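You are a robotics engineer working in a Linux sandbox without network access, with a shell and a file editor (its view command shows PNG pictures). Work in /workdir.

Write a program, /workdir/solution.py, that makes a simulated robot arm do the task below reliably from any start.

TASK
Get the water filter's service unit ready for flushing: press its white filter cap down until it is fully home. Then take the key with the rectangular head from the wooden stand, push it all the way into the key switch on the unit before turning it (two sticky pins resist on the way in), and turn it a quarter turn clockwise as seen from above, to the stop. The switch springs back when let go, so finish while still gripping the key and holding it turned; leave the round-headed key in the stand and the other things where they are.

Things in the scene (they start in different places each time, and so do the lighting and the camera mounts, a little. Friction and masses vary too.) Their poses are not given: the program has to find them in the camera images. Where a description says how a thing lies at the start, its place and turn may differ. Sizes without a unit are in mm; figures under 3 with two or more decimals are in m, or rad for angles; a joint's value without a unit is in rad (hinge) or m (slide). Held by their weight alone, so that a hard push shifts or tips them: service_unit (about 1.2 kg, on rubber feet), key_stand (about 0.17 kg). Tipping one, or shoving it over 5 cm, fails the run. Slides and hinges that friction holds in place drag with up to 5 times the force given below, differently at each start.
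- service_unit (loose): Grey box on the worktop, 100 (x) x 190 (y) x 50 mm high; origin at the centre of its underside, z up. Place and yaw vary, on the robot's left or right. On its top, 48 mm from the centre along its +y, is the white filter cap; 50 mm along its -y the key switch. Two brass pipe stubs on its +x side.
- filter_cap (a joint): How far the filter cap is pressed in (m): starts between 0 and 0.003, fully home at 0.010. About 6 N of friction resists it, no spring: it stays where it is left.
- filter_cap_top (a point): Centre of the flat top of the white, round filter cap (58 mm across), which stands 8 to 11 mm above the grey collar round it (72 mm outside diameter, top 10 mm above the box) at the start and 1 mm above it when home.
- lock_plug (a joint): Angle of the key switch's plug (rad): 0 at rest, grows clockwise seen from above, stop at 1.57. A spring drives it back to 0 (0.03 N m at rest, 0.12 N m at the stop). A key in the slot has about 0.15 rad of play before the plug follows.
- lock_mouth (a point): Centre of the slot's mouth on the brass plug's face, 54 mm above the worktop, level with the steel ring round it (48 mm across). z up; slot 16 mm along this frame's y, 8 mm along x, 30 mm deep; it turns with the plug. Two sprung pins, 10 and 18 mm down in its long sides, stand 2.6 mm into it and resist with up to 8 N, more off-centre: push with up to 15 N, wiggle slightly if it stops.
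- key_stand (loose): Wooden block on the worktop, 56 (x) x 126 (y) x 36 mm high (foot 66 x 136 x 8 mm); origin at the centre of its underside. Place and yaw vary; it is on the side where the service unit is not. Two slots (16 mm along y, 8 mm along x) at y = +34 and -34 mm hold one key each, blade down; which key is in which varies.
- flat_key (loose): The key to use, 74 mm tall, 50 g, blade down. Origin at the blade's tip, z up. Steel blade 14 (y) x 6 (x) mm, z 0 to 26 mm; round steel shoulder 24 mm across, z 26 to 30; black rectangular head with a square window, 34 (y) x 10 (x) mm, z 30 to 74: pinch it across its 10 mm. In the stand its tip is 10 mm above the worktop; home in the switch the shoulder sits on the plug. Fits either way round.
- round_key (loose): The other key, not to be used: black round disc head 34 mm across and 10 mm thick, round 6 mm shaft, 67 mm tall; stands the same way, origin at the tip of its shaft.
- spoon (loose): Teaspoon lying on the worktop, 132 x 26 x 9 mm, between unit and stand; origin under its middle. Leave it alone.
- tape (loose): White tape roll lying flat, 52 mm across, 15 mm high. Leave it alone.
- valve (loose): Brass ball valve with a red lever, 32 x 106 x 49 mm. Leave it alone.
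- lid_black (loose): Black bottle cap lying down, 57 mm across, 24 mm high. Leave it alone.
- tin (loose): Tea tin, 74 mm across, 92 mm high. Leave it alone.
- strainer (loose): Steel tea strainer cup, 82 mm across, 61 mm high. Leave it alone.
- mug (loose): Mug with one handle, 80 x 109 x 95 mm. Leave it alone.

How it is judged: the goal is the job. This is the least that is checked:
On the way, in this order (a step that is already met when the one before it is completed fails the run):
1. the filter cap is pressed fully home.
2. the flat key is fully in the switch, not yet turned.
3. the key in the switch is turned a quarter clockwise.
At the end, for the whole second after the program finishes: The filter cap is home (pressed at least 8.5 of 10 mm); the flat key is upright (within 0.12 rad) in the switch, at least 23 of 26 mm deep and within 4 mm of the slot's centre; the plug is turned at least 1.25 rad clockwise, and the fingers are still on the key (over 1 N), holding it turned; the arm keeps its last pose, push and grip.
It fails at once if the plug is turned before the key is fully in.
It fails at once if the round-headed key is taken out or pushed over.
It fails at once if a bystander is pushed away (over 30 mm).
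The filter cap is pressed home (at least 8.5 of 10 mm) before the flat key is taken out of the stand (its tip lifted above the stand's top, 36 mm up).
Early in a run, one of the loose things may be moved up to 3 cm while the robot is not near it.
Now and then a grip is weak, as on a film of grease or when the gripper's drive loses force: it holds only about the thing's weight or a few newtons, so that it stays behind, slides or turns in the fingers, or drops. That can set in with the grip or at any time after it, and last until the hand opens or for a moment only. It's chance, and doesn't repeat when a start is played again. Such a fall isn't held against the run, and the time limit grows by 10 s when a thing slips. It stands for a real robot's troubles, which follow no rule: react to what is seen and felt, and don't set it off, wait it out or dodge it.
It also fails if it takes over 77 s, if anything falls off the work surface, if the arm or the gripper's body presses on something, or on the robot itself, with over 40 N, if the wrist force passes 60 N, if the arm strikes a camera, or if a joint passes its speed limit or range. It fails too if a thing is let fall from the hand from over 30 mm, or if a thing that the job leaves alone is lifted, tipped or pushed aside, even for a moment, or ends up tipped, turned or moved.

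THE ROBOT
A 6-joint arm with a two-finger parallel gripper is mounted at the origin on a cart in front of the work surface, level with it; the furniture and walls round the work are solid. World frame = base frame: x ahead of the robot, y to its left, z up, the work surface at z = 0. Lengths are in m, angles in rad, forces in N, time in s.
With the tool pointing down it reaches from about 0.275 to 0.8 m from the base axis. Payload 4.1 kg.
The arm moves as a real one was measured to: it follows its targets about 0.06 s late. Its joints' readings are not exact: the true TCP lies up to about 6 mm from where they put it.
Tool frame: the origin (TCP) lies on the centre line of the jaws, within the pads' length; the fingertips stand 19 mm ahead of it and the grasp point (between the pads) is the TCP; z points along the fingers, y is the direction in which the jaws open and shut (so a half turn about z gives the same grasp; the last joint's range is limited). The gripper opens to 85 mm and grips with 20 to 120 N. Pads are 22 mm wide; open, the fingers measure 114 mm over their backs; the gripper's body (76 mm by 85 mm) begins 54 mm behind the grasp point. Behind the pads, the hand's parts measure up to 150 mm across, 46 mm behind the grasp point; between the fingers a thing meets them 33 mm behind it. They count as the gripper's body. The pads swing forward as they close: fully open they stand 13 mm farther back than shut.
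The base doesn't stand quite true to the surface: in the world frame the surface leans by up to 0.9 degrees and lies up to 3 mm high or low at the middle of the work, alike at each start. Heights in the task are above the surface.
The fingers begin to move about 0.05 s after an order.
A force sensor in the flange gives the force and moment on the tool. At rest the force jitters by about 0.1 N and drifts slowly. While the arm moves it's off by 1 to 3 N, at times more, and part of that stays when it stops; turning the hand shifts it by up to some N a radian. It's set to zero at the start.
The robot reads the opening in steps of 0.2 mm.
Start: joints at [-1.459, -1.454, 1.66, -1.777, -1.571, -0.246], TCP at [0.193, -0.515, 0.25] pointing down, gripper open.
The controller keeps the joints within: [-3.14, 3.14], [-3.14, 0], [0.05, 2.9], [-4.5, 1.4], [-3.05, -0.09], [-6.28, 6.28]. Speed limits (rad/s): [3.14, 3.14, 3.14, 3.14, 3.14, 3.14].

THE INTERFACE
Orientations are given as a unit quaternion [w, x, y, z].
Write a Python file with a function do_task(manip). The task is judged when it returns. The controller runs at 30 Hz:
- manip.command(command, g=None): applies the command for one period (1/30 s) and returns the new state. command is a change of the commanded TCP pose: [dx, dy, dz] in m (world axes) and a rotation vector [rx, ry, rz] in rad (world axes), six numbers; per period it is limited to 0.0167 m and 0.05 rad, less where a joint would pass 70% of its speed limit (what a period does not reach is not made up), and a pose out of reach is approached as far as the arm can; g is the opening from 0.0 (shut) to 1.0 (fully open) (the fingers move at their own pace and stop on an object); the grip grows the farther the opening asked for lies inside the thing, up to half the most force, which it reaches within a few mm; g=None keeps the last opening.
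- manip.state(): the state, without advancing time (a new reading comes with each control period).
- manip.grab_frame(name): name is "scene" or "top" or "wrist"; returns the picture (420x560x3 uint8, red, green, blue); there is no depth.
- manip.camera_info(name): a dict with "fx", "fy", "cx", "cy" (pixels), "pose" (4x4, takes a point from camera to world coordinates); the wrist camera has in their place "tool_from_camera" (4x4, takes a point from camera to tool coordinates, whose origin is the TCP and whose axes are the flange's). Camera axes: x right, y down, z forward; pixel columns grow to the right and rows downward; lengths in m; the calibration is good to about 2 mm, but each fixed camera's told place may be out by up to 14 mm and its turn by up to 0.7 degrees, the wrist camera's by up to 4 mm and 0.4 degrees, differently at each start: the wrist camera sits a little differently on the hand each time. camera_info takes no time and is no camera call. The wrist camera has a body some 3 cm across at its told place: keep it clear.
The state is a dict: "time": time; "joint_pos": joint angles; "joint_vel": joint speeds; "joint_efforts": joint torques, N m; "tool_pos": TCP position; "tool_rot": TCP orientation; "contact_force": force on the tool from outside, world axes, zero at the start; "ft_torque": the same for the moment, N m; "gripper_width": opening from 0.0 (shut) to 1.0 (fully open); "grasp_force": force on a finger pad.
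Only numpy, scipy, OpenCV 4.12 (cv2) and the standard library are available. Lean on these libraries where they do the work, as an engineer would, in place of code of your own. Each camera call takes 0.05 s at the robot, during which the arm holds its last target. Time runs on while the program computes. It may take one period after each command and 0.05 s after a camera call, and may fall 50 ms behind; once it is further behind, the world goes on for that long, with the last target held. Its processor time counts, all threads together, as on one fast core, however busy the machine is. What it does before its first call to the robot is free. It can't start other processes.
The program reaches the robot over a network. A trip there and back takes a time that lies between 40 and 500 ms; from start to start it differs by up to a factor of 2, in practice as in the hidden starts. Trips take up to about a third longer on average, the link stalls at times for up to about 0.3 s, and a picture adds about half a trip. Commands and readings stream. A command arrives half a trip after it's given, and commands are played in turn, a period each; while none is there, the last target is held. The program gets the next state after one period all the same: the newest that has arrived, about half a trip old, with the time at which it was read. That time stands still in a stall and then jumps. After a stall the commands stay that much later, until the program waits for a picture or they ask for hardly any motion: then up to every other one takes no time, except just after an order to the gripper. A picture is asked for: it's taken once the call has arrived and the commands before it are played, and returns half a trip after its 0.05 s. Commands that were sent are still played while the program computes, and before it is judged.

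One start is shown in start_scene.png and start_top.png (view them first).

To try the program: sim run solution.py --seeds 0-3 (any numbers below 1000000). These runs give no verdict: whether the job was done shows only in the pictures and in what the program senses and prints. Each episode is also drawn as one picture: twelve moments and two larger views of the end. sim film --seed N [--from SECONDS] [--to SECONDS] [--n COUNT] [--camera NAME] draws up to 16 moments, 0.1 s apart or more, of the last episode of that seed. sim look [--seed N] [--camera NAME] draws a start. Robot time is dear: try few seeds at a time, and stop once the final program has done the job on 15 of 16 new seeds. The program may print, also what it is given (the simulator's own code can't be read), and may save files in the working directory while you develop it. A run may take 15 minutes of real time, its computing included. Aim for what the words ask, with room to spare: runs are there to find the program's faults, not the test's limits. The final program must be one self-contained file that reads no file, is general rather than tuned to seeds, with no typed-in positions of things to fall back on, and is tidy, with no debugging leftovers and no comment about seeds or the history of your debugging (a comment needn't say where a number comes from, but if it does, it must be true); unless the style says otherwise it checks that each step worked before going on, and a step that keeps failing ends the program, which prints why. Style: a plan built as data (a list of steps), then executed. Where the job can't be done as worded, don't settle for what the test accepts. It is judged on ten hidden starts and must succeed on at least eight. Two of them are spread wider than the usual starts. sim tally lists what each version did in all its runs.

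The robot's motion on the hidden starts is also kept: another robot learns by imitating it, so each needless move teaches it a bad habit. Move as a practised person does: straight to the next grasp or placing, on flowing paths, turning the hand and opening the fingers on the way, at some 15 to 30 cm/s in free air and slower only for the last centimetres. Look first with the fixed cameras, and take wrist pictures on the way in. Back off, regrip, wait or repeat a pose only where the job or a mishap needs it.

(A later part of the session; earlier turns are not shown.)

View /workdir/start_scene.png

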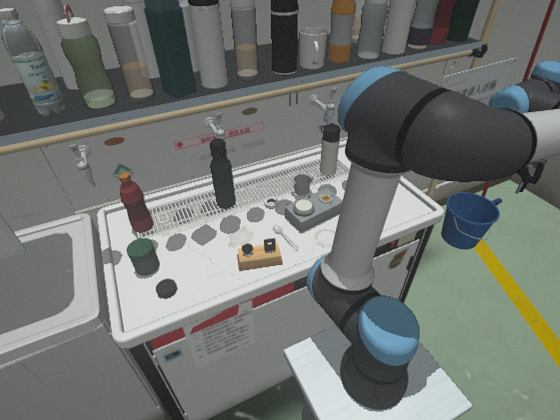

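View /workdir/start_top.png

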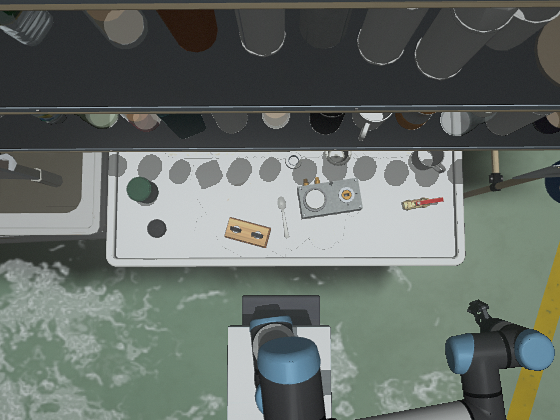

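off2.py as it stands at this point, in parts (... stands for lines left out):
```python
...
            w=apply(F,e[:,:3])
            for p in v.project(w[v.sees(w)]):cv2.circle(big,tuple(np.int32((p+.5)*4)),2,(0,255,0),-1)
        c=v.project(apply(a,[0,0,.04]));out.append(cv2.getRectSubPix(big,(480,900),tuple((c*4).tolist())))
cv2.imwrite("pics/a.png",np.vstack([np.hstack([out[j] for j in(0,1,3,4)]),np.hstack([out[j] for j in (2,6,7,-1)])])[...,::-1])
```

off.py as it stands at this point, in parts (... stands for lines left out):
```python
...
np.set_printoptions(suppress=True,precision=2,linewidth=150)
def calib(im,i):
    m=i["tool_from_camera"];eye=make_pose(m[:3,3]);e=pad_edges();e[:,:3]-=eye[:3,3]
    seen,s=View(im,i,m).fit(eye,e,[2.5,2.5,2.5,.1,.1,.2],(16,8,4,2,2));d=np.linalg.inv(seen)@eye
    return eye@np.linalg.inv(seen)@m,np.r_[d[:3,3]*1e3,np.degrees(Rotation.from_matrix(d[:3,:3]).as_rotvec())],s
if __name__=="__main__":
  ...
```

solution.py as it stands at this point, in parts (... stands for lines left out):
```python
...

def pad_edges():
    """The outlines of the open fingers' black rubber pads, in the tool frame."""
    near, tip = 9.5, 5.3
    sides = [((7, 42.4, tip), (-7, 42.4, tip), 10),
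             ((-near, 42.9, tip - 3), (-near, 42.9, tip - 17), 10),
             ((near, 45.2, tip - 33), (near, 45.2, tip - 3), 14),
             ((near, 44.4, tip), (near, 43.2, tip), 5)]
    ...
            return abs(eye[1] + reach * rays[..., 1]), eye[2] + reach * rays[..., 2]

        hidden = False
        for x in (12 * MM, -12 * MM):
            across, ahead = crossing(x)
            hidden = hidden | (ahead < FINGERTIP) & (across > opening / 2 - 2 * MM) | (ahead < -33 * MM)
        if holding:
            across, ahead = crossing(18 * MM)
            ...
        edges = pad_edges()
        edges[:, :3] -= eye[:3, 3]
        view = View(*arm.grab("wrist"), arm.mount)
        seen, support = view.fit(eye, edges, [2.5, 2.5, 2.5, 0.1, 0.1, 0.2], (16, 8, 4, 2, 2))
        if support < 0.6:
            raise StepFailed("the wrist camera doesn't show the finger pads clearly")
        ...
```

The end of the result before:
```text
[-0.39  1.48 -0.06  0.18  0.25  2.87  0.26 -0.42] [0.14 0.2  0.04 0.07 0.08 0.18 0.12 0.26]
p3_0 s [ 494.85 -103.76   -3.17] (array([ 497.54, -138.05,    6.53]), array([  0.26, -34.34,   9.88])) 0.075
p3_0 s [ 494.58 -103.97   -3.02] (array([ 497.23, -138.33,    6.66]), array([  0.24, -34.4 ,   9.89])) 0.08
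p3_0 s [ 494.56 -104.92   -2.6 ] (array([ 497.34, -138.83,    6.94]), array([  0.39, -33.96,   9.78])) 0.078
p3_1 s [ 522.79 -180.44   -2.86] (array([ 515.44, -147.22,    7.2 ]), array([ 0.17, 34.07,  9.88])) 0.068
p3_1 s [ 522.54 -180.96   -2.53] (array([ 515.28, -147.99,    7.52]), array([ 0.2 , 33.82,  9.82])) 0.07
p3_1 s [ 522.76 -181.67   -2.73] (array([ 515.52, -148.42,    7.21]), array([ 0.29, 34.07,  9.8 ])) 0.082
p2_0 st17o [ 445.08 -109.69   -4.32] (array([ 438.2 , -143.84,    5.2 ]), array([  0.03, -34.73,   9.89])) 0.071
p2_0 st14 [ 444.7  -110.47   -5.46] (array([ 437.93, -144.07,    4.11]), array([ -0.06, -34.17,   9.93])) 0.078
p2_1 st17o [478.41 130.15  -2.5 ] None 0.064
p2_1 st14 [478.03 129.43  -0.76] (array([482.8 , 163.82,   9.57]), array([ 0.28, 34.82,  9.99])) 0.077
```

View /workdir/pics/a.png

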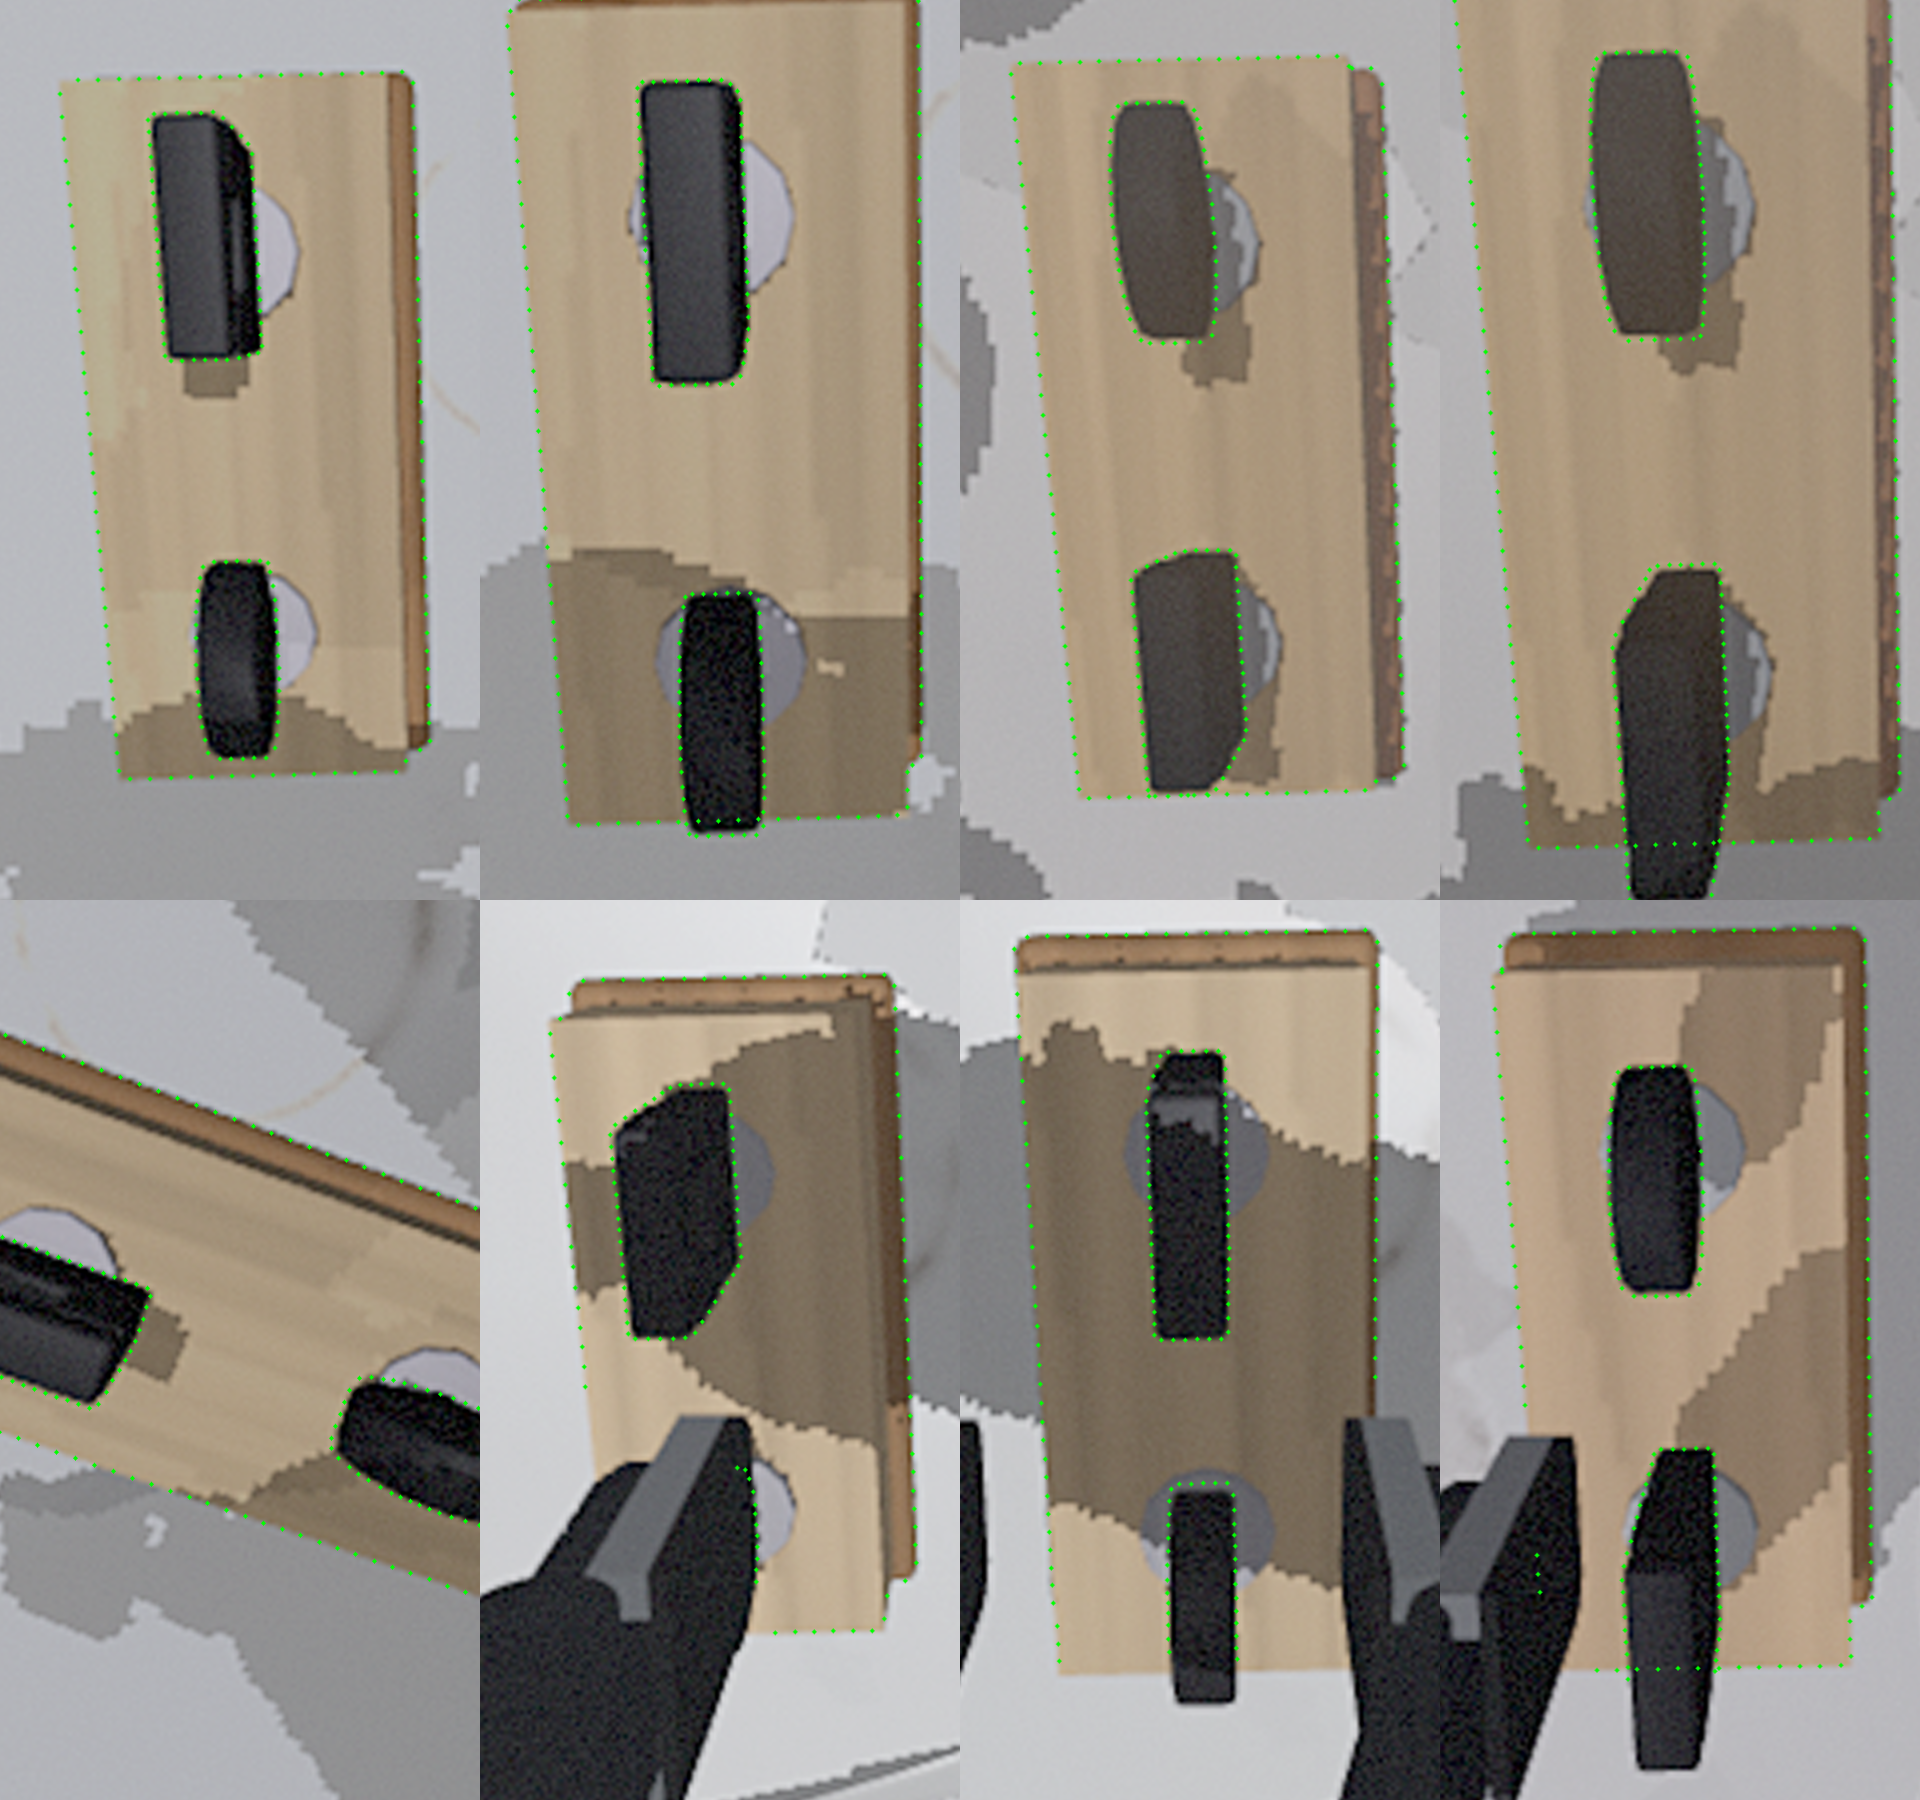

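```bash
cd /workdir; python3 - <<'E'
s=open("solution.py").read()
s=s.replace("near, tip = 9.5, 5.3","near, far, tip = 9.5, -12.4, 5.3").replace("((-near, 42.9, tip - 3), (-near, 42.9, tip - 17), 10)","((far, 43.3, tip - 3), (far, 43.3, tip - 17), 10)").replace("((7, 42.4, tip), (-7, 42.4, tip), 10)","((6, 42.4, tip), (-8, 42.4, tip), 10)")
s=s.replace("for x in (12 * MM, -12 * MM):","for x in np.array([12, 4, -4, -12]) * MM:").replace("(ahead < -33 * MM)","(ahead < -50 * MM)")
s=s.replace("[2.5, 2.5, 2.5, 0.1, 0.1, 0.2]","[2.5, 2.5, 2.5, 0.3, 0.1, 0.2]")
open("solution.py","w").write(s)
E
sed -i 's/\[2.5,2.5,2.5,.1,.1,.2\]/[2.5,2.5,2.5,.3,.1,.2]/' off.py
OMP_NUM_THREADS=1 python3 off.py | grep -v "^[su]t* " | head -18;  OMP_NUM_THREADS=1 python3 off2.py | head -1
cat > wrap.txt <<'E'

_task=do_task
def do_task(manip):
    import pickle
    log=[];pics=[]
    class M:
        def state(s): return manip.state()
        def camera_info(s,n): return manip.camera_info(n)
        def command(s,c,g=None):
            st=manip.command(c,g);log.append((np.array(c),g,st));return st
        def grab_frame(s,n):
            im=manip.grab_frame(n);pics.append((n,im,manip.camera_info(n),manip.state()));return im
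    try:_task(M())
    finally:pickle.dump(dict(log=log,pics=pics),open("/workdir/d/r_SEED.pk","wb"))
E
cat > dbg.sh <<'E'
#!/bin/bash
for s in "$@"; do cat solution.py wrap.txt | sed "s/r_SEED/r_$s/" > dbg.py; sim run dbg.py --seeds $s | grep -v -E "^1 run|printed:"; done
E
chmod +x dbg.sh; ./dbg.sh 3
cat > pl.py <<'E'
import pickle,sys,numpy as np,cv2
from scipy.spatial.transform import Rotation as R
np.set_printoptions(suppress=True,linewidth=170)
d=pickle.load(open(f"d/r_{sys.argv[1]}.pk","rb"));a,b=float(sys.argv[2]),float(sys.argv[3]);k=int(sys.argv[4]) if len(sys.argv)>4 else 1
for c,g,s in d["log"][::k]:
    if a<=s["time"]<=b:
        x=R.from_quat(s["tool_rot"],scalar_first=True).apply([1,0,0])
        print("%.2f"%s["time"],(c[:3]*1e3).round(2),(s["tool_pos"]*1e3).round(1),"%.3f"%np.arctan2(x[0],-x[1]),s["contact_force"].round(1),s["ft_torque"].round(2),"w%.1f g%.0f"%(s["gripper_width"]*85,s["grasp_force"]))
t=[p[1] for p in d["pics"][2:]][:12];print([(p[0],round(p[3]["time"],2)) for p in d["pics"]]);t+=[t[0]*0]*(-len(t)%3)
cv2.imwrite("pics/a.png",np.vstack([np.hstack(t[i:i+3]) for i in range(0,len(t),3)])[...,::-1])
E
python3 pl.py 3 3 30 2
```

View /workdir/pics/a.png

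```text
[ 2.29 -1.5   1.07  0.02  0.    0.14] 1.0 5 [ 0.48 -0.08] [0.58 0.2 ] 0.041 0.013
[ 1.72  2.95  0.4   0.25 -0.01  0.08] 1.0 5 [0.48 0.12] [ 0.51 -0.16] 0.031 0.02
[ 3.17  0.07 -0.56  0.55 -0.   -0.16] 1.0 5 [ 0.53 -0.29] [0.54 0.27] 0.028 0.014
[-0.13 -0.13  1.56  0.18 -0.    0.03] 1.0 5 [0.5  0.15] [ 0.44 -0.13] 0.028 0.018
[-0.62  0.02 -3.17  0.19 -0.    0.04] 0.99 5 [ 0.48 -0.21] [0.51 0.25] 0.029 0.014
[-2.62 -0.85 -1.74  0.35 -0.04 -0.21] 0.99 5 [0.47 0.19] [ 0.49 -0.11] 0.029 0.019
[ 0.23 -1.08  2.74  0.19 -0.01  0.11] 1.0 5 [ 0.53 -0.27] [0.51 0.16] 0.028 0.015
[ 0.23  1.63  0.81  0.37 -0.01  0.08] 0.99 5 [0.52 0.24] [ 0.49 -0.2 ] 0.029 0.018
[ 1.14  2.02  0.9   0.58  0.01 -0.22] 1.0 6 [ 0.54 -0.18] [0.44 0.14] 0.037 0.021
[ 2.51  2.72 -1.99  0.19 -0.02  0.11] 0.99 5 [ 0.49 -0.22] [0.45 0.15] 0.029 0.018
[ 0.23 -1.28  0.84  0.31 -0.03  0.01] 1.0 5 [0.54 0.25] [ 0.47 -0.14] 0.029 0.016
[ 3.35 -0.06 -1.46  0.61 -0.01  0.02] 1.0 5 [ 0.45 -0.25] [0.46 0.12] 0.03 0.018
[ 0.96  0.38 -0.05  0.32 -0.01  0.  ]
p3_0 [-2.62 -0.9  -1.74  0.33 -0.04 -0.22]
p3_1 [ 1.72  2.96  0.4   0.25 -0.01  0.08]
p2_0 [-0.14 -0.09  1.56  0.19 -0.    0.04]
cap18 [522.62 102.16  54.22] [ 0.51 -0.84  3.29] 81.03696545927355 0.034
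cap18b [522.45 101.7   54.24] [ 0.54 -0.87  3.29] 81.12453306187666 0.036
[-0.14 -0.27 -0.22  0.07  0.24 -0.36 -0.   -0.55] [0.08 0.06 0.05 0.07 0.05 0.08 0.02 0.28]
seed 3: ran (16.9 s)
  peaks (forces smoothed over 0.04 s; joint_speed as a share of its limit): {'wrist_N': 23.98, 'joint_speed': 0.38}
    cap 0.0009683550305417121 19.14578605267028 7.84982381736876
    unit moved [-3.87924557  1.19873794  0.08862032]
    slide -0.004
    insert 0.027540006177976098 11.450357319286857
    turn 1.8085251635199964 [-0.80583255 -0.03108567  0.30390894] [ 0.08052285 -4.32291197  8.35187302] 0.009085245901639345
    Done after 15.6 s.
seed 3 drawn, picture: /workdir/pics/film_19_3.png
3.05 [ 2.89  6.56 -1.8 ] [480.5 137.3 157.6] 0.064 [-0.2 -0.9 -0.4] [ 0.05 -0.03  0.02] w0.0 g0
3.12 [ 2.11  4.79 -1.39] [487.  152.3 153.6] 0.057 [-0.6  0.8 -0.5] [ 0.13 -0.08  0.01] w0.0 g0
3.18 [ 1.31  2.97 -0.9 ] [492.1 164.1 150.2] 0.052 [ 0.2  0.7 -0.9] [ 0.13 -0.04  0.  ] w0.0 g0
3.25 [ 0.44  1.01 -0.31] [495.7 172.2 147.7] 0.049 [ 0.9  0.1 -1.1] [ 0.16 -0.07  0.01] w0.0 g0
3.32 [0. 0. 0.] [497.6 176.6 146.4] 0.047 [ 0.6 -0.5 -0.3] [ 0.05 -0.03 -0.  ] w0.0 g0
3.51 [ 0.61  0.73 -1.1 ] [498.5 178.3 145.9] 0.045 [-0.2 -0.8 -0.2] [-0.03  0.02 -0.01] w0.0 g0
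3.58 [ 1.42  1.69 -2.65] [499.1 178.9 145.2] 0.045 [-0.9 -1.   0.6] [-0.07  0.08  0.01] w0.0 g0
3.64 [ 2.11  2.52 -4.3 ] [501.  181.1 141.9] 0.046 [-0.3 -1.5  1. ] [-0.09  0.09 -0.01] w0.0 g0
3.71 [ 2.54  3.03 -6.2 ] [504.5 185.2 135.4] 0.048 [-0.2 -0.6  1. ] [-0.08  0.06 -0.01] w0.0 g0
3.77 [ 1.6   1.91 -5.54] [509.1 190.6 125.3] 0.050 [ 0.6 -0.6  1.1] [-0. -0. -0.] w0.0 g0
3.84 [ 0.63  0.75 -3.99] [513.2 195.8 113.2] 0.053 [ 0.8  0.2 -0.7] [ 0.07 -0.06  0.02] w0.0 g0
3.91 [ 0.1   0.12 -2.13] [515.4 198.6 103. ] 0.055 [ 0.9  0.9 -0.9] [ 0.08 -0.05 -0.  ] w0.0 g0
3.98 [-0.  -0.   0.1] [516.1 199.6  96.3] 0.057 [ 0.3 -0.6 -0.7] [ 0.01  0.01 -0.01] w0.0 g0
4.04 [ 0.01  0.   -0.5 ] [516.2 199.7  93.7] 0.057 [ 0.2 -0.8 -0.7] [-0.03  0.05 -0.01] w0.0 g0
4.11 [ 0.01  0.   -0.47] [516.4 199.7  93.1] 0.057 [ 0.1 -0.6  0.3] [-0.04  0.01 -0.01] w0.0 g0
4.17 [ 0.01  0.   -0.39] [516.5 199.7  92.2] 0.057 [ 0.3 -0.3 -0.2] [-0.02  0.03 -0.  ] w0.0 g0
4.24 [ 0.01  0.   -0.47] [516.5 199.7  91.4] 0.057 [ 0.3 -0.3 -0.1] [-0.02  0.03  0.01] w0.0 g0
4.31 [ 0.01  0.   -0.4 ] [516.5 199.8  90.6] 0.057 [ 0.2 -0.7 -0.1] [-0.02  0.02 -0.  ] w0.0 g0
4.38 [-0.01  0.   -0.6 ] [516.6 199.8  90. ] 0.057 [-3.5 -1.4  7.3] [-0.19  0.97  0.02] w0.0 g4
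4.44 [-0.04 -0.   -0.33] [516.6 199.8  89.2] 0.057 [-3.5 -1.2  7.2] [-0.22  0.94  0.  ] w0.0 g4
4.51 [-0.03  0.   -0.42] [516.6 199.8  88.4] 0.057 [-2.9 -1.1  7.4] [-0.19  0.78  0.01] w0.0 g4
4.58 [-0.03  0.   -0.32] [516.6 199.8  87.7] 0.057 [-2.5 -0.8  7.2] [-0.16  0.68  0.02] w0.0 g4
4.64 [-0.01  0.   -0.36] [516.6 199.8  87. ] 0.057 [-2.2 -0.6  7.1] [-0.16  0.56  0.  ] w0.0 g4
4.71 [-0.01  0.   -0.36] [516.6 199.8  86.3] 0.057 [-1.6 -0.6  6.9] [-0.15  0.49  0.  ] w0.0 g4
4.78 [-0.01  0.   -0.35] [516.5 199.8  85.6] 0.057 [-1.8 -0.8  6.8] [-0.13  0.43  0.02] w0.0 g4
4.84 [-0.    0.   -0.35] [516.6 199.9  84.9] 0.057 [-1.5 -0.4  6.9] [-0.13  0.4   0.01] w0.0 g4
4.91 [-0.    0.01 -0.35] [516.6 199.8  84.3] 0.057 [-1.5 -0.4  6.9] [-0.14  0.36  0.  ] w0.0 g4
4.97 [-0.    0.   -0.27] [516.6 199.8  83.6] 0.057 [-1.4 -0.7  6.9] [-0.14  0.34  0.01] w0.0 g4
5.04 [-0.    0.   -0.27] [516.5 199.9  82.9] 0.057 [-0.8 -0.8  6.7] [-0.16  0.29 -0.01] w0.0 g4
5.11 [ 0.    0.   -0.27] [516.6 199.9  82.4] 0.057 [-0.7 -1.3  7. ] [-0.15  0.28  0.  ] w0.0 g4
5.17 [ 0.    0.   -0.27] [516.6 199.9  82. ] 0.057 [-4.  -1.6 14.6] [-0.3   1.11  0.02] w0.0 g7
5.24 [-0.   -0.01  0.62] [516.7 199.9  81.8] 0.057 [-7.7 -2.2 22.4] [-0.49  2.17  0.03] w0.0 g11
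5.31 [-0.07 -0.39  2.44] [516.7 199.9  82. ] 0.057 [-2.3 -1.4 12.6] [-0.31  0.59  0.01] w0.5 g7
5.38 [-0.37 -2.11  3.93] [516.2 199.5  83.6] 0.055 [ 0.4  0.  -1.9] [ 0.05  0.05 -0.01] w9.6 g0
5.44 [-0.83 -4.77  4.18] [515.6 197.4  89.3] 0.050 [ 0.7  1.  -0.5] [ 0.17 -0.02 -0.  ] w19.5 g0
5.51 [-1.28 -7.38  3.79] [514.6 191.1  97.4] 0.042 [ 0.4  1.3 -1.3] [ 0.21 -0.02  0.01] w29.4 g0
5.58 [-1.51 -8.7   2.96] [512.6 179.5 105.6] 0.031 [1.1 1.  0.1] [ 0.19 -0.02  0.01] w39.3 g0
5.64 [-1.55 -8.91  2.22] [509.9 163.5 112.6] 0.018 [ 0.5 -0.3  0.6] [0.03 0.01 0.  ] w46.6 g0
5.71 [-1.57 -9.01  1.74] [506.9 145.8 118. ] 0.003 [-0.4  1.   1.7] [-0.01  0.01 -0.  ] w46.7 g0
5.78 [-1.58 -9.07  1.4 ] [503.8 127.8 122. ] -0.012 [ 1.  -0.7 -0.2] [ 0.    0.02 -0.01] w46.7 g0
5.84 [-1.58 -9.11  1.13] [500.6 109.7 125.2] -0.026 [-0.7 -0.8 -0.3] [-0.02  0.05  0.  ] w46.7 g0
5.91 [-1.59 -9.13  0.93] [497.5  91.5 127.8] -0.040 [-1.5  0.1 -0.4] [ 0.01  0.02 -0.  ] w46.7 g0
5.97 [-1.59 -9.14  0.76] [494.3  73.2 129.9] -0.055 [ 0.8  0.7 -0.3] [-0.01  0.02  0.  ] w46.7 g0
6.04 [-1.59 -9.15  0.62] [491.1  55.  131.6] -0.069 [-0.2 -1.3  0.7] [0.01 0.03 0.  ] w46.7 g0
6.11 [-1.59 -9.16  0.51] [487.9  36.7 133. ] -0.084 [ 0.6 -0.7  0.7] [ 0.    0.03 -0.01] w46.7 g0
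6.17 [-1.59 -9.17  0.4 ] [484.7  18.4 134.1] -0.098 [-0.2 -1.4 -0.3] [ 0.    0.03 -0.  ] w46.7 g0
6.24 [-1.59 -9.17  0.32] [481.5   0.  135. ] -0.112 [-0.8  0.2  0.2] [-0.02  0.03  0.  ] w46.7 g0
6.31 [-1.59 -9.17  0.24] [478.3 -18.3 135.8] -0.127 [-0.7  0.7 -0.6] [-0.01  0.02 -0.01] w46.7 g0
6.38 [-1.6  -9.17  0.17] [475.2 -36.7 136.4] -0.141 [ 0.2  0.3 -1.3] [-0.03  0.01  0.  ] w46.7 g0
6.44 [-1.45 -8.32  0.1 ] [472.  -55.  136.8] -0.155 [ 0.4 -0.4 -1. ] [-0.01  0.04  0.01] w46.7 g0
6.51 [-1.1  -6.34  0.04] [468.9 -72.8 137. ] -0.169 [-0.2 -1.9  0.1] [-0.15  0.06  0.  ] w46.7 g0
6.58 [-0.76 -4.37  0.01] [466.2 -87.9 137.2] -0.181 [ 0.  -1.4  0.2] [-0.18  0.05 -0.01] w46.7 g0
6.64 [-0.28 -1.61  0.  ] [464.2 -99.1 137.2] -0.190 [ 0.2 -1.  -0. ] [-0.18  0.04 -0.  ] w46.7 g0
6.71 [-0.25 -1.43  0.  ] [ 463.1 -106.   137.2] -0.196 [ 0.  -1.2 -0.6] [-0.16  0.05 -0.01] w46.7 g0
6.89 [-0.4  -0.56 -0.4 ] [ 462.3 -110.1  137.2] -0.199 [ 0.2 -0.7 -0.5] [-0.02  0.03  0.  ] w46.7 g0
6.96 [-1.14 -1.62 -1.16] [ 462.2 -110.3  137.1] -0.198 [ 0.4  0.1 -0. ] [ 0.03 -0.02 -0.  ] w46.7 g0
7.03 [-2.07 -2.94 -2.2 ] [ 461.  -112.   135.8] -0.198 [ 1.2 -0.2  0. ] [ 0.1  -0.04  0.01] w46.7 g0
7.09 [-2.77 -3.93 -3.22] [ 458.  -116.3  132.7] -0.197 [1.8 0.3 0.6] [ 0.09 -0.05 -0.  ] w46.7 g0
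7.16 [-2.64 -3.75 -3.56] [ 453.3 -123.   127.5] -0.197 [ 0.6 -0.5 -0.1] [ 0.01 -0.01  0.01] w46.7 g0
7.22 [-2.36 -3.34 -4.12] [ 447.8 -130.7  120.8] -0.197 [ 1.  -0.5 -0.3] [-0.04  0.04  0.02] w46.7 g0
7.29 [-1.25 -1.77 -3.96] [ 442.7 -138.   113.1] -0.196 [-0.5 -1.5 -0.2] [-0.08  0.07  0.01] w46.7 g0
7.36 [-0.06 -0.09 -3.43] [ 438.8 -143.4  104.9] -0.196 [-0.7 -2.  -0.7] [-0.18  0.13 -0.  ] w46.7 g0
7.42 [ 0.    0.   -5.26] [ 437.2 -145.6   97.4] -0.196 [-0.2 -0.7 -0.1] [-0.08  0.09 -0.02] w46.7 g0
7.49 [-0.    0.   -5.79] [ 437.3 -145.9   89.1] -0.196 [ 0.8 -1.   1.1] [-0.03  0.04  0.01] w46.7 g0
7.56 [ 0.    0.   -4.22] [ 437.3 -145.8   78.2] -0.195 [ 1.  -1.3 -0.5] [-0.03  0.01  0.02] w46.7 g0
7.62 [ 0.    0.   -2.34] [ 437.1 -145.6   67.6] -0.195 [ 0.7 -0.4 -1.5] [-0.01  0.03  0.01] w46.7 g0
7.69 [ 0.    0.   -0.56] [ 437.  -145.5   60.5] -0.194 [ 0.  -1.  -1.6] [-0.04  0.03  0.02] w46.7 g0
7.88 [0. 0. 0.] [ 437.1 -145.6   57. ] -0.194 [ 0.3 -0.8 -0.2] [-0.02  0.01 -0.01] w34.7 g0
7.94 [0. 0. 0.] [ 437.2 -145.6   57.1] -0.194 [ 0.1 -0.8 -0.3] [-0.04  0.01  0.03] w24.8 g0
8.01 [0. 0. 0.] [ 437.2 -145.7   57.1] -0.194 [-0.5 -0.7  1.2] [0.01 0.2  0.  ] w14.9 g1
8.07 [0. 0. 0.] [ 437.3 -145.7   57.3] -0.194 [ 0.1 -0.8  2.2] [ 0.01  0.11 -0.  ] w9.1 g59
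8.14 [0.   0.   1.16] [ 437.3 -145.7   57.3] -0.194 [ 0.7 -1.1  0.9] [-0.1  -0.06  0.  ] w9.1 g58
8.21 [-0.    0.    3.44] [ 437.1 -145.6   58.4] -0.193 [-0.1 -1.2 -2.4] [-0.03  0.   -0.01] w9.1 g58
8.28 [ 0.   -0.    5.38] [ 436.9 -145.5   62.6] -0.190 [-0.3 -0.1 -2.1] [-0.02  0.03 -0.02] w9.1 g58
8.34 [0.   0.   7.33] [ 436.9 -145.5   70.9] -0.184 [ 0.2 -1.4 -2. ] [-0.05  0.01  0.01] w9.1 g58
8.41 [0.   0.   8.28] [ 436.9 -145.5   83.3] -0.174 [ 0.3 -1.6 -2.2] [-0.03  0.02  0.03] w9.1 g58
8.47 [0.   0.   6.32] [ 437.  -145.6   99. ] -0.163 [ 0.4 -0.9 -0.2] [-0.02  0.04 -0.02] w9.1 g58
8.54 [0.01 0.02 4.37] [ 437.3 -145.7  114.2] -0.152 [ 0.8 -1.  -0.1] [-0.02  0.03 -0.  ] w9.1 g58
8.61 [0.55 1.56 3.24] [ 437.4 -145.7  125.5] -0.144 [ 0.4 -1.1 -0.1] [-0.08  0.01  0.  ] w9.1 g58
8.68 [1.37 3.87 2.92] [ 437.8 -144.4  133.2] -0.138 [-0.1 -1.9 -0.3] [-0.18  0.09  0.  ] w9.1 g58
8.74 [2.22 6.25 2.24] [ 439.5 -139.5  139.3] -0.132 [-0.6 -2.  -1.2] [-0.24  0.12 -0.01] w9.1 g58
8.81 [2.94 8.29 1.47] [ 442.9 -129.8  144.5] -0.124 [-0.5 -2.9 -0.2] [-0.24  0.1  -0.01] w9.1 g58
8.88 [3.08 8.67 0.71] [ 448.  -115.7  148.3] -0.113 [-0.7 -2.4 -0.6] [-0.14  0.08  0.01] w9.1 g58
8.94 [3.09 8.69 0.22] [454.  -98.7 150.6] -0.099 [ 1.  -1.4 -0.8] [-0.04  0.03 -0.01] w9.1 g58
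9.01 [ 3.09  8.7  -0.11] [460.2 -81.3 151.6] -0.085 [ 1.1 -1.3 -1.1] [-0.02  0.04  0.02] w9.1 g58
9.07 [ 3.09  8.69 -0.3 ] [466.3 -63.8 151.8] -0.071 [ 0.8  0.2 -0.9] [-0.01  0.01  0.01] w9.1 g58
9.14 [ 3.08  8.69 -0.43] [472.5 -46.4 151.4] -0.058 [ 0.9 -1.1 -1.2] [-0.01  0.02 -0.01] w9.1 g58
9.21 [ 3.08  8.68 -0.57] [478.7 -29.  150.7] -0.044 [ 0.1 -0.5 -0.4] [-0.05  0.03  0.02] w9.1 g58
9.28 [ 3.08  8.67 -0.73] [484.8 -11.6 149.7] -0.031 [-0.7 -1.2 -1.2] [-0.01  0.02  0.  ] w9.1 g58
9.34 [ 3.07  8.65 -0.91] [491.    5.7 148.4] -0.017 [-0.7 -1.1 -0.3] [-0.02  0.04 -0.01] w9.1 g58
9.41 [ 3.07  8.63 -1.12] [497.1  23.1 146.8] -0.004 [-0.6 -0.9 -0.4] [-0.03  0.02 -0.01] w9.1 g58
9.47 [ 3.01  8.47 -1.33] [503.3  40.4 144.8] 0.010 [-0.1 -1.5 -0.3] [-0.03  0.04  0.  ] w9.1 g58
9.54 [ 2.41  6.8  -1.26] [509.4  57.5 142.4] 0.023 [ 0.6 -0.6 -0.3] [ 0.05 -0.01  0.02] w9.1 g58
9.61 [ 1.76  4.95 -1.04] [514.8  73.1 139.7] 0.036 [ 0.3  0.  -0.6] [ 0.13 -0.04 -0.  ] w9.1 g58
9.68 [ 1.1   3.09 -0.71] [519.1  85.3 137.3] 0.046 [ 0.2 -0.2 -0.6] [ 0.13 -0.04  0.01] w9.1 g58
9.74 [ 0.43  1.22 -0.29] [522.   93.7 135.4] 0.053 [ 1.1  0.5 -0.7] [ 0.19 -0.05  0.  ] w9.1 g58
9.81 [0. 0. 0.] [523.5  98.1 134.4] 0.056 [ 0.3 -0.1 -1.1] [ 0.04  0.02 -0.01] w9.1 g58
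9.99 [-0.31  0.13 -1.29] [524.3 100.  133.9] 0.057 [-0.  -0.7 -0.9] [-0.03  0.02 -0.02] w9.1 g58
10.06 [-0.63  0.27 -3.04] [524.2 100.1 133.1] 0.057 [ 0.2 -0.3 -0. ] [-0.02  0.01  0.01] w9.1 g58
10.12 [-0.62  0.26 -4.47] [523.5 100.4 129.2] 0.057 [ 0.1 -0.1  0.2] [-0.04 -0.02  0.  ] w9.1 g58
10.19 [-0.17  0.07 -2.85] [522.2 101.  121.9] 0.058 [ 0.1 -0.1 -0.8] [-0.01  0.03 -0.  ] w9.1 g58
10.26 [-0.01  0.   -1.07] [521.1 101.3 114.2] 0.058 [ 0.2 -1.2 -1.4] [-0.03  0.06  0.  ] w9.1 g58
10.32 [ 0.01  0.   -0.5 ] [520.7 101.4 109.8] 0.058 [-0.3 -0.6 -2.2] [-0.02  0.02  0.02] w9.1 g58
10.39 [ 0.01  0.   -0.4 ] [520.8 101.4 108.7] 0.058 [-0.  -0.2 -0.9] [-0.03  0.02  0.01] w9.1 g58
10.46 [ 0.    0.   -0.32] [520.9 101.4 108. ] 0.058 [-0.6 -0.6 -0.8] [-0.02  0.02  0.  ] w9.1 g58
10.53 [ 0.    0.   -0.35] [521.  101.4 107.3] 0.058 [-0.2 -0.3 -0.8] [-0.01  0.02  0.01] w9.1 g58
10.59 [ 0.    0.   -0.35] [520.9 101.5 106.6] 0.058 [-0.1 -0.2 -0.9] [-0.03  0.02 -0.01] w9.1 g58
10.66 [ 0.    0.   -0.34] [521.  101.4 106. ] 0.058 [ 0.1 -0.4 -0.9] [-0.02  0.01 -0.  ] w9.1 g58
10.72 [ 0.    0.   -0.34] [521.  101.5 105.3] 0.058 [ 0.5 -0.5 -1.4] [-0.02  0.03 -0.  ] w9.1 g58
10.79 [ 0.    0.   -0.37] [521.  101.5 104.6] 0.058 [-0.1 -0.2 -0.9] [-0.03  0.02  0.02] w9.1 g58
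10.86 [ 0.    0.   -0.32] [521.  101.5 103.9] 0.058 [ 0.3 -0.3 -0.8] [-0.03  0.03  0.01] w9.1 g58
10.93 [ 0.    0.   -0.37] [521.  101.5 103.2] 0.058 [-0.1 -0.3 -0.5] [-0.03  0.03 -0.  ] w9.1 g58
10.99 [ 0.01  0.01 -0.83] [521.  101.5 102.5] 0.058 [ 0.3 -0.4 -0.8] [-0.03  0.04 -0.01] w9.1 g58
11.06 [ 0.01  0.01 -0.69] [521.1 101.5 101.7] 0.058 [-0.1 -0.4 -0. ] [-0.08  0.02  0.  ] w9.1 g58
11.12 [ 0.01  0.01 -0.73] [521.1 101.4 100.2] 0.058 [ 0.4 -0.8 -1.1] [-0.22  0.01  0.02] w9.1 g58
11.19 [ 0.01  0.01 -0.66] [521.1 101.4  98.8] 0.058 [ 0.3 -0.7 -0.5] [-0.24  0.   -0.01] w9.1 g58
11.26 [ 0.01  0.01 -0.69] [521.1 101.4  97.4] 0.058 [ 0.1 -1.2 -0.9] [-0.27  0.03 -0.  ] w9.1 g58
11.32 [ 0.01  0.01 -0.69] [521.1 101.5  96.1] 0.058 [-0.5 -1.4 -0.3] [-0.27  0.18 -0.  ] w9.1 g58
11.39 [-0.02  0.   -0.67] [521.  101.5  94.8] 0.058 [-4.9 -1.8  4.3] [-0.37  1.48  0.02] w9.1 g59
11.46 [-0.05 -0.   -0.75] [520.8 101.5  93.3] 0.058 [-4.3 -1.5  1. ] [-0.28  1.22 -0.01] w9.1 g59
11.53 [-0.03  0.   -0.68] [520.7 101.5  91.8] 0.058 [-3.6 -1.1  0.1] [-0.26  1.1   0.  ] w9.1 g59
11.59 [-0.02  0.   -0.76] [520.7 101.5  90.4] 0.058 [-2.7 -1.2 -0.4] [-0.24  0.81 -0.  ] w9.1 g59
11.66 [-0.01  0.01 -0.72] [520.7 101.5  88.9] 0.058 [-2.1 -1.3 -0.1] [-0.23  0.72  0.  ] w9.1 g59
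11.72 [-0.    0.01 -0.72] [520.8 101.5  87.5] 0.058 [-2.3 -1.   4. ] [-0.21  0.69  0.01] w9.1 g59
11.79 [ 0.01  0.01 -0.52] [521.1 101.5  86.4] 0.058 [-0.7 -0.8  4.8] [-0.09  0.15 -0.01] w9.1 g59
11.86 [ 0.01  0.01 -0.62] [521.1 101.6  85.2] 0.058 [ 0.3 -0.7  2.4] [-0.08 -0.03  0.  ] w9.1 g59
11.93 [-0.  -0.   0.1] [521.1 101.6  84. ] 0.058 [ 0.8 -0.4  1.9] [-0.09 -0.16  0.01] w9.1 g59
11.99 [ 0.02  0.01 -0.4 ] [521.1 101.6  83. ] 0.058 [ 2.  -0.5 -0.6] [-0.1  -0.48  0.  ] w9.1 g59
12.06 [ 0.02  0.   -0.33] [521.1 101.6  82.7] 0.058 [ 0.8 -0.8  0.8] [-0.08 -0.21  0.01] w9.1 g59
12.12 [ 0.01  0.   -0.32] [521.1 101.6  82. ] 0.058 [ 0.8 -0.7  0.6] [-0.12 -0.2  -0.  ] w9.1 g59
12.19 [ 0.01  0.   -0.29] [521.1 101.6  81.4] 0.058 [ 0.7 -0.8  0.8] [-0.13 -0.13  0.  ] w9.1 g59
12.26 [ 0.    0.   -0.27] [521.1 101.6  80.8] 0.058 [ 0.9 -0.8  0.9] [-0.13 -0.15  0.01] w9.1 g59
12.32 [ 0.    0.   -0.29] [521.1 101.6  80.3] 0.058 [ 0.9 -0.9  0.5] [-0.12 -0.16  0.01] w9.1 g59
12.39 [ 0.01  0.   -0.3 ] [521.2 101.6  79.7] 0.058 [ 0.6 -0.6  1. ] [-0.13 -0.16 -0.  ] w9.1 g59
12.46 [ 0.    0.   -0.32] [521.2 101.6  79.1] 0.058 [ 0.6 -1.   0.5] [-0.12 -0.14  0.  ] w9.1 g59
12.53 [ 0.   0.  -0.3] [521.2 101.6  78.6] 0.058 [-3.  -0.9  9.9] [-0.12  0.82  0.01] w9.1 g60
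12.59 [-0.01 -0.    0.  ] [521.4 101.6  78.5] 0.058 [-6.4 -0.7 17.7] [-0.14  1.84  0.02] w9.1 g61
12.66 [-0. -0.  0.] [521.3 101.6  78.6] 0.055 [-2.6 -1.   8.6] [-0.16  0.81  0.  ] w9.1 g60
12.72 [0. 0. 0.] [521.3 101.6  78.7] 0.036 [-1.9 -0.9  8.7] [-0.23  0.67  0.03] w9.1 g60
12.79 [0. 0. 0.] [521.3 101.6  78.7] -0.002 [-2.1 -1.8  9.3] [-0.42  0.67  0.02] w9.1 g60
12.86 [0. 0. 0.] [521.3 101.5  78.6] -0.060 [-2.2 -2.2  8.3] [-0.52  0.61  0.02] w9.1 g60
12.93 [0. 0. 0.] [521.3 101.4  78.6] -0.136 [-1.4 -2.8  8.2] [-0.67  0.69  0.07] w9.1 g60
12.99 [0. 0. 0.] [521.4 101.4  78.7] -0.215 [-1.6 -2.7  8.7] [-0.66  0.59  0.07] w9.1 g60
13.06 [0. 0. 0.] [521.4 101.4  78.6] -0.295 [-1.4 -3.4  8.6] [-0.66  0.49  0.05] w9.1 g60
13.12 [0. 0. 0.] [521.4 101.4  78.7] -0.375 [-1.6 -3.9  8.7] [-0.67  0.43  0.08] w9.1 g60
13.19 [0. 0. 0.] [521.4 101.4  78.6] -0.455 [-0.6 -3.4  7.4] [-0.69  0.36  0.1 ] w9.1 g60
13.26 [0. 0. 0.] [521.4 101.4  78.7] -0.535 [-1.6 -4.2  7. ] [-0.68  0.3   0.09] w9.1 g60
13.32 [0. 0. 0.] [521.4 101.4  78.7] -0.615 [-0.6 -3.8  8.2] [-0.7   0.22  0.11] w9.1 g60
13.39 [0. 0. 0.] [521.4 101.4  78.7] -0.695 [-0.4 -4.1  7.5] [-0.75  0.14  0.1 ] w9.1 g60
13.46 [0. 0. 0.] [521.5 101.4  78.7] -0.775 [ 0.7 -4.   7.5] [-0.76  0.09  0.09] w9.1 g60
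13.53 [0. 0. 0.] [521.5 101.4  78.7] -0.855 [ 0.4 -4.6  5.9] [-0.78  0.01  0.12] w9.1 g60
13.59 [0. 0. 0.] [521.5 101.4  78.7] -0.935 [ 0.4 -5.   5.1] [-0.81 -0.03  0.12] w9.1 g60
13.66 [ 0.   -0.01  0.  ] [521.5 101.4  78.7] -1.015 [ 0.6 -4.6  7.1] [-0.87 -0.09  0.12] w9.1 g60
13.72 [ 0. -0.  0.] [521.5 101.3  78.7] -1.095 [ 0.1 -5.   6. ] [-0.88 -0.13  0.12] w9.1 g60
13.79 [ 0.   -0.01  0.  ] [521.5 101.3  78.7] -1.175 [ 0.5 -5.7  7.7] [-0.91 -0.15  0.13] w9.1 g60
13.86 [ 0.01 -0.02  0.  ] [521.5 101.3  78.7] -1.255 [ 0.4 -5.8  6.1] [-0.96 -0.2   0.11] w9.1 g60
13.93 [ 0.   -0.02  0.  ] [521.5 101.2  78.7] -1.335 [ 0.7 -5.1  6.3] [-0.99 -0.16  0.15] w9.1 g60
13.99 [ 0.   -0.01  0.  ] [521.5 101.2  78.7] -1.415 [ 0.1 -5.4  6.6] [-0.99 -0.2   0.15] w9.1 g60
14.06 [-0. -0.  0.] [521.6 101.2  78.7] -1.481 [-0.9 -5.2  6.8] [-1.   -0.19  0.14] w9.1 g60
14.12 [ 0.   -0.01  0.  ] [521.6 101.2  78.7] -1.524 [-0.1 -5.1  6.3] [-1.01 -0.22  0.14] w9.1 g60
14.19 [ 0. -0.  0.] [521.6 101.2  78.7] -1.552 [ 0.8 -5.5  6.2] [-1.   -0.23  0.13] w9.1 g60
14.26 [ 0.   -0.02  0.  ] [521.6 101.2  78.7] -1.570 [ 0.5 -5.3  6. ] [-0.97 -0.23  0.13] w9.1 g60
14.32 [ 0.   -0.01  0.  ] [521.6 101.2  78.7] -1.582 [ 0.6 -5.2  6.1] [-0.92 -0.21  0.15] w9.1 g60
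14.39 [ 0.   -0.01  0.  ] [521.6 101.2  78.7] -1.593 [ 0.5 -5.4  6.3] [-0.91 -0.22  0.13] w9.1 g60
14.46 [ 0.   -0.01  0.  ] [521.6 101.1  78.7] -1.603 [ 0.6 -5.   6.2] [-0.88 -0.22  0.14] w9.1 g60
14.53 [ 0. -0.  0.] [521.6 101.1  78.7] -1.613 [ 0.5 -4.6  6. ] [-0.86 -0.2   0.14] w9.1 g60
14.59 [ 0. -0.  0.] [521.6 101.1  78.7] -1.623 [ 0.2 -4.9  6.3] [-0.87 -0.22  0.14] w9.1 g60
14.66 [ 0. -0.  0.] [521.6 101.1  78.7] -1.633 [ 0.1 -5.   6.1] [-0.88 -0.21  0.15] w9.1 g60
14.72 [ 0. -0.  0.] [521.6 101.1  78.7] -1.643 [-0.  -4.8  6.4] [-0.86 -0.2   0.15] w9.1 g60
14.79 [0. 0. 0.] [521.6 101.1  78.7] -1.653 [ 0.2 -4.9  6.1] [-0.85 -0.21  0.13] w9.1 g60
14.86 [ 0. -0.  0.] [521.6 101.1  78.7] -1.663 [ 0.5 -5.5  6.3] [-0.88 -0.21  0.13] w9.1 g60
14.93 [ 0. -0.  0.] [521.6 101.1  78.7] -1.673 [ 0.2 -5.2  6.2] [-0.86 -0.22  0.16] w9.1 g60
14.99 [0. 0. 0.] [521.6 101.1  78.7] -1.683 [ 0.3 -5.   6.1] [-0.84 -0.19  0.13] w9.1 g60
15.06 [ 0.   -0.01  0.  ] [521.6 101.1  78.7] -1.693 [ 0.  -5.3  6.3] [-0.84 -0.21  0.14] w9.1 g60
15.12 [ 0.   -0.01  0.  ] [521.6 101.1  78.7] -1.703 [ 0.5 -5.3  6.4] [-0.84 -0.22  0.11] w9.1 g60
15.19 [ 0. -0.  0.] [521.6 101.1  78.7] -1.713 [ 0.7 -4.9  6.5] [-0.83 -0.17  0.16] w9.1 g60
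15.26 [ 0. -0.  0.] [521.5 101.1  78.6] -1.722 [-0.  -4.8  6.6] [-0.8  -0.15  0.2 ] w9.1 g60
15.32 [ 0. -0.  0.] [521.5 101.1  78.7] -1.732 [-0.3 -4.8  6.9] [-0.82 -0.05  0.23] w9.1 g60
15.39 [0. 0. 0.] [521.6 101.1  78.7] -1.742 [-0.1 -4.7  6.9] [-0.82  0.01  0.27] w9.1 g60
15.46 [0. 0. 0.] [521.5 101.1  78.7] -1.750 [-0.4 -5.1  6.8] [-0.83  0.03  0.29] w9.1 g60
15.53 [0. 0. 0.] [521.5 101.1  78.6] -1.751 [-0.2 -5.1  6.8] [-0.83  0.02  0.29] w9.1 g60
[('wrist', 0.1), ('top', 0.22), ('wrist', 3.44), ('wrist', 6.86), ('top', 7.84), ('wrist', 9.93)]
```

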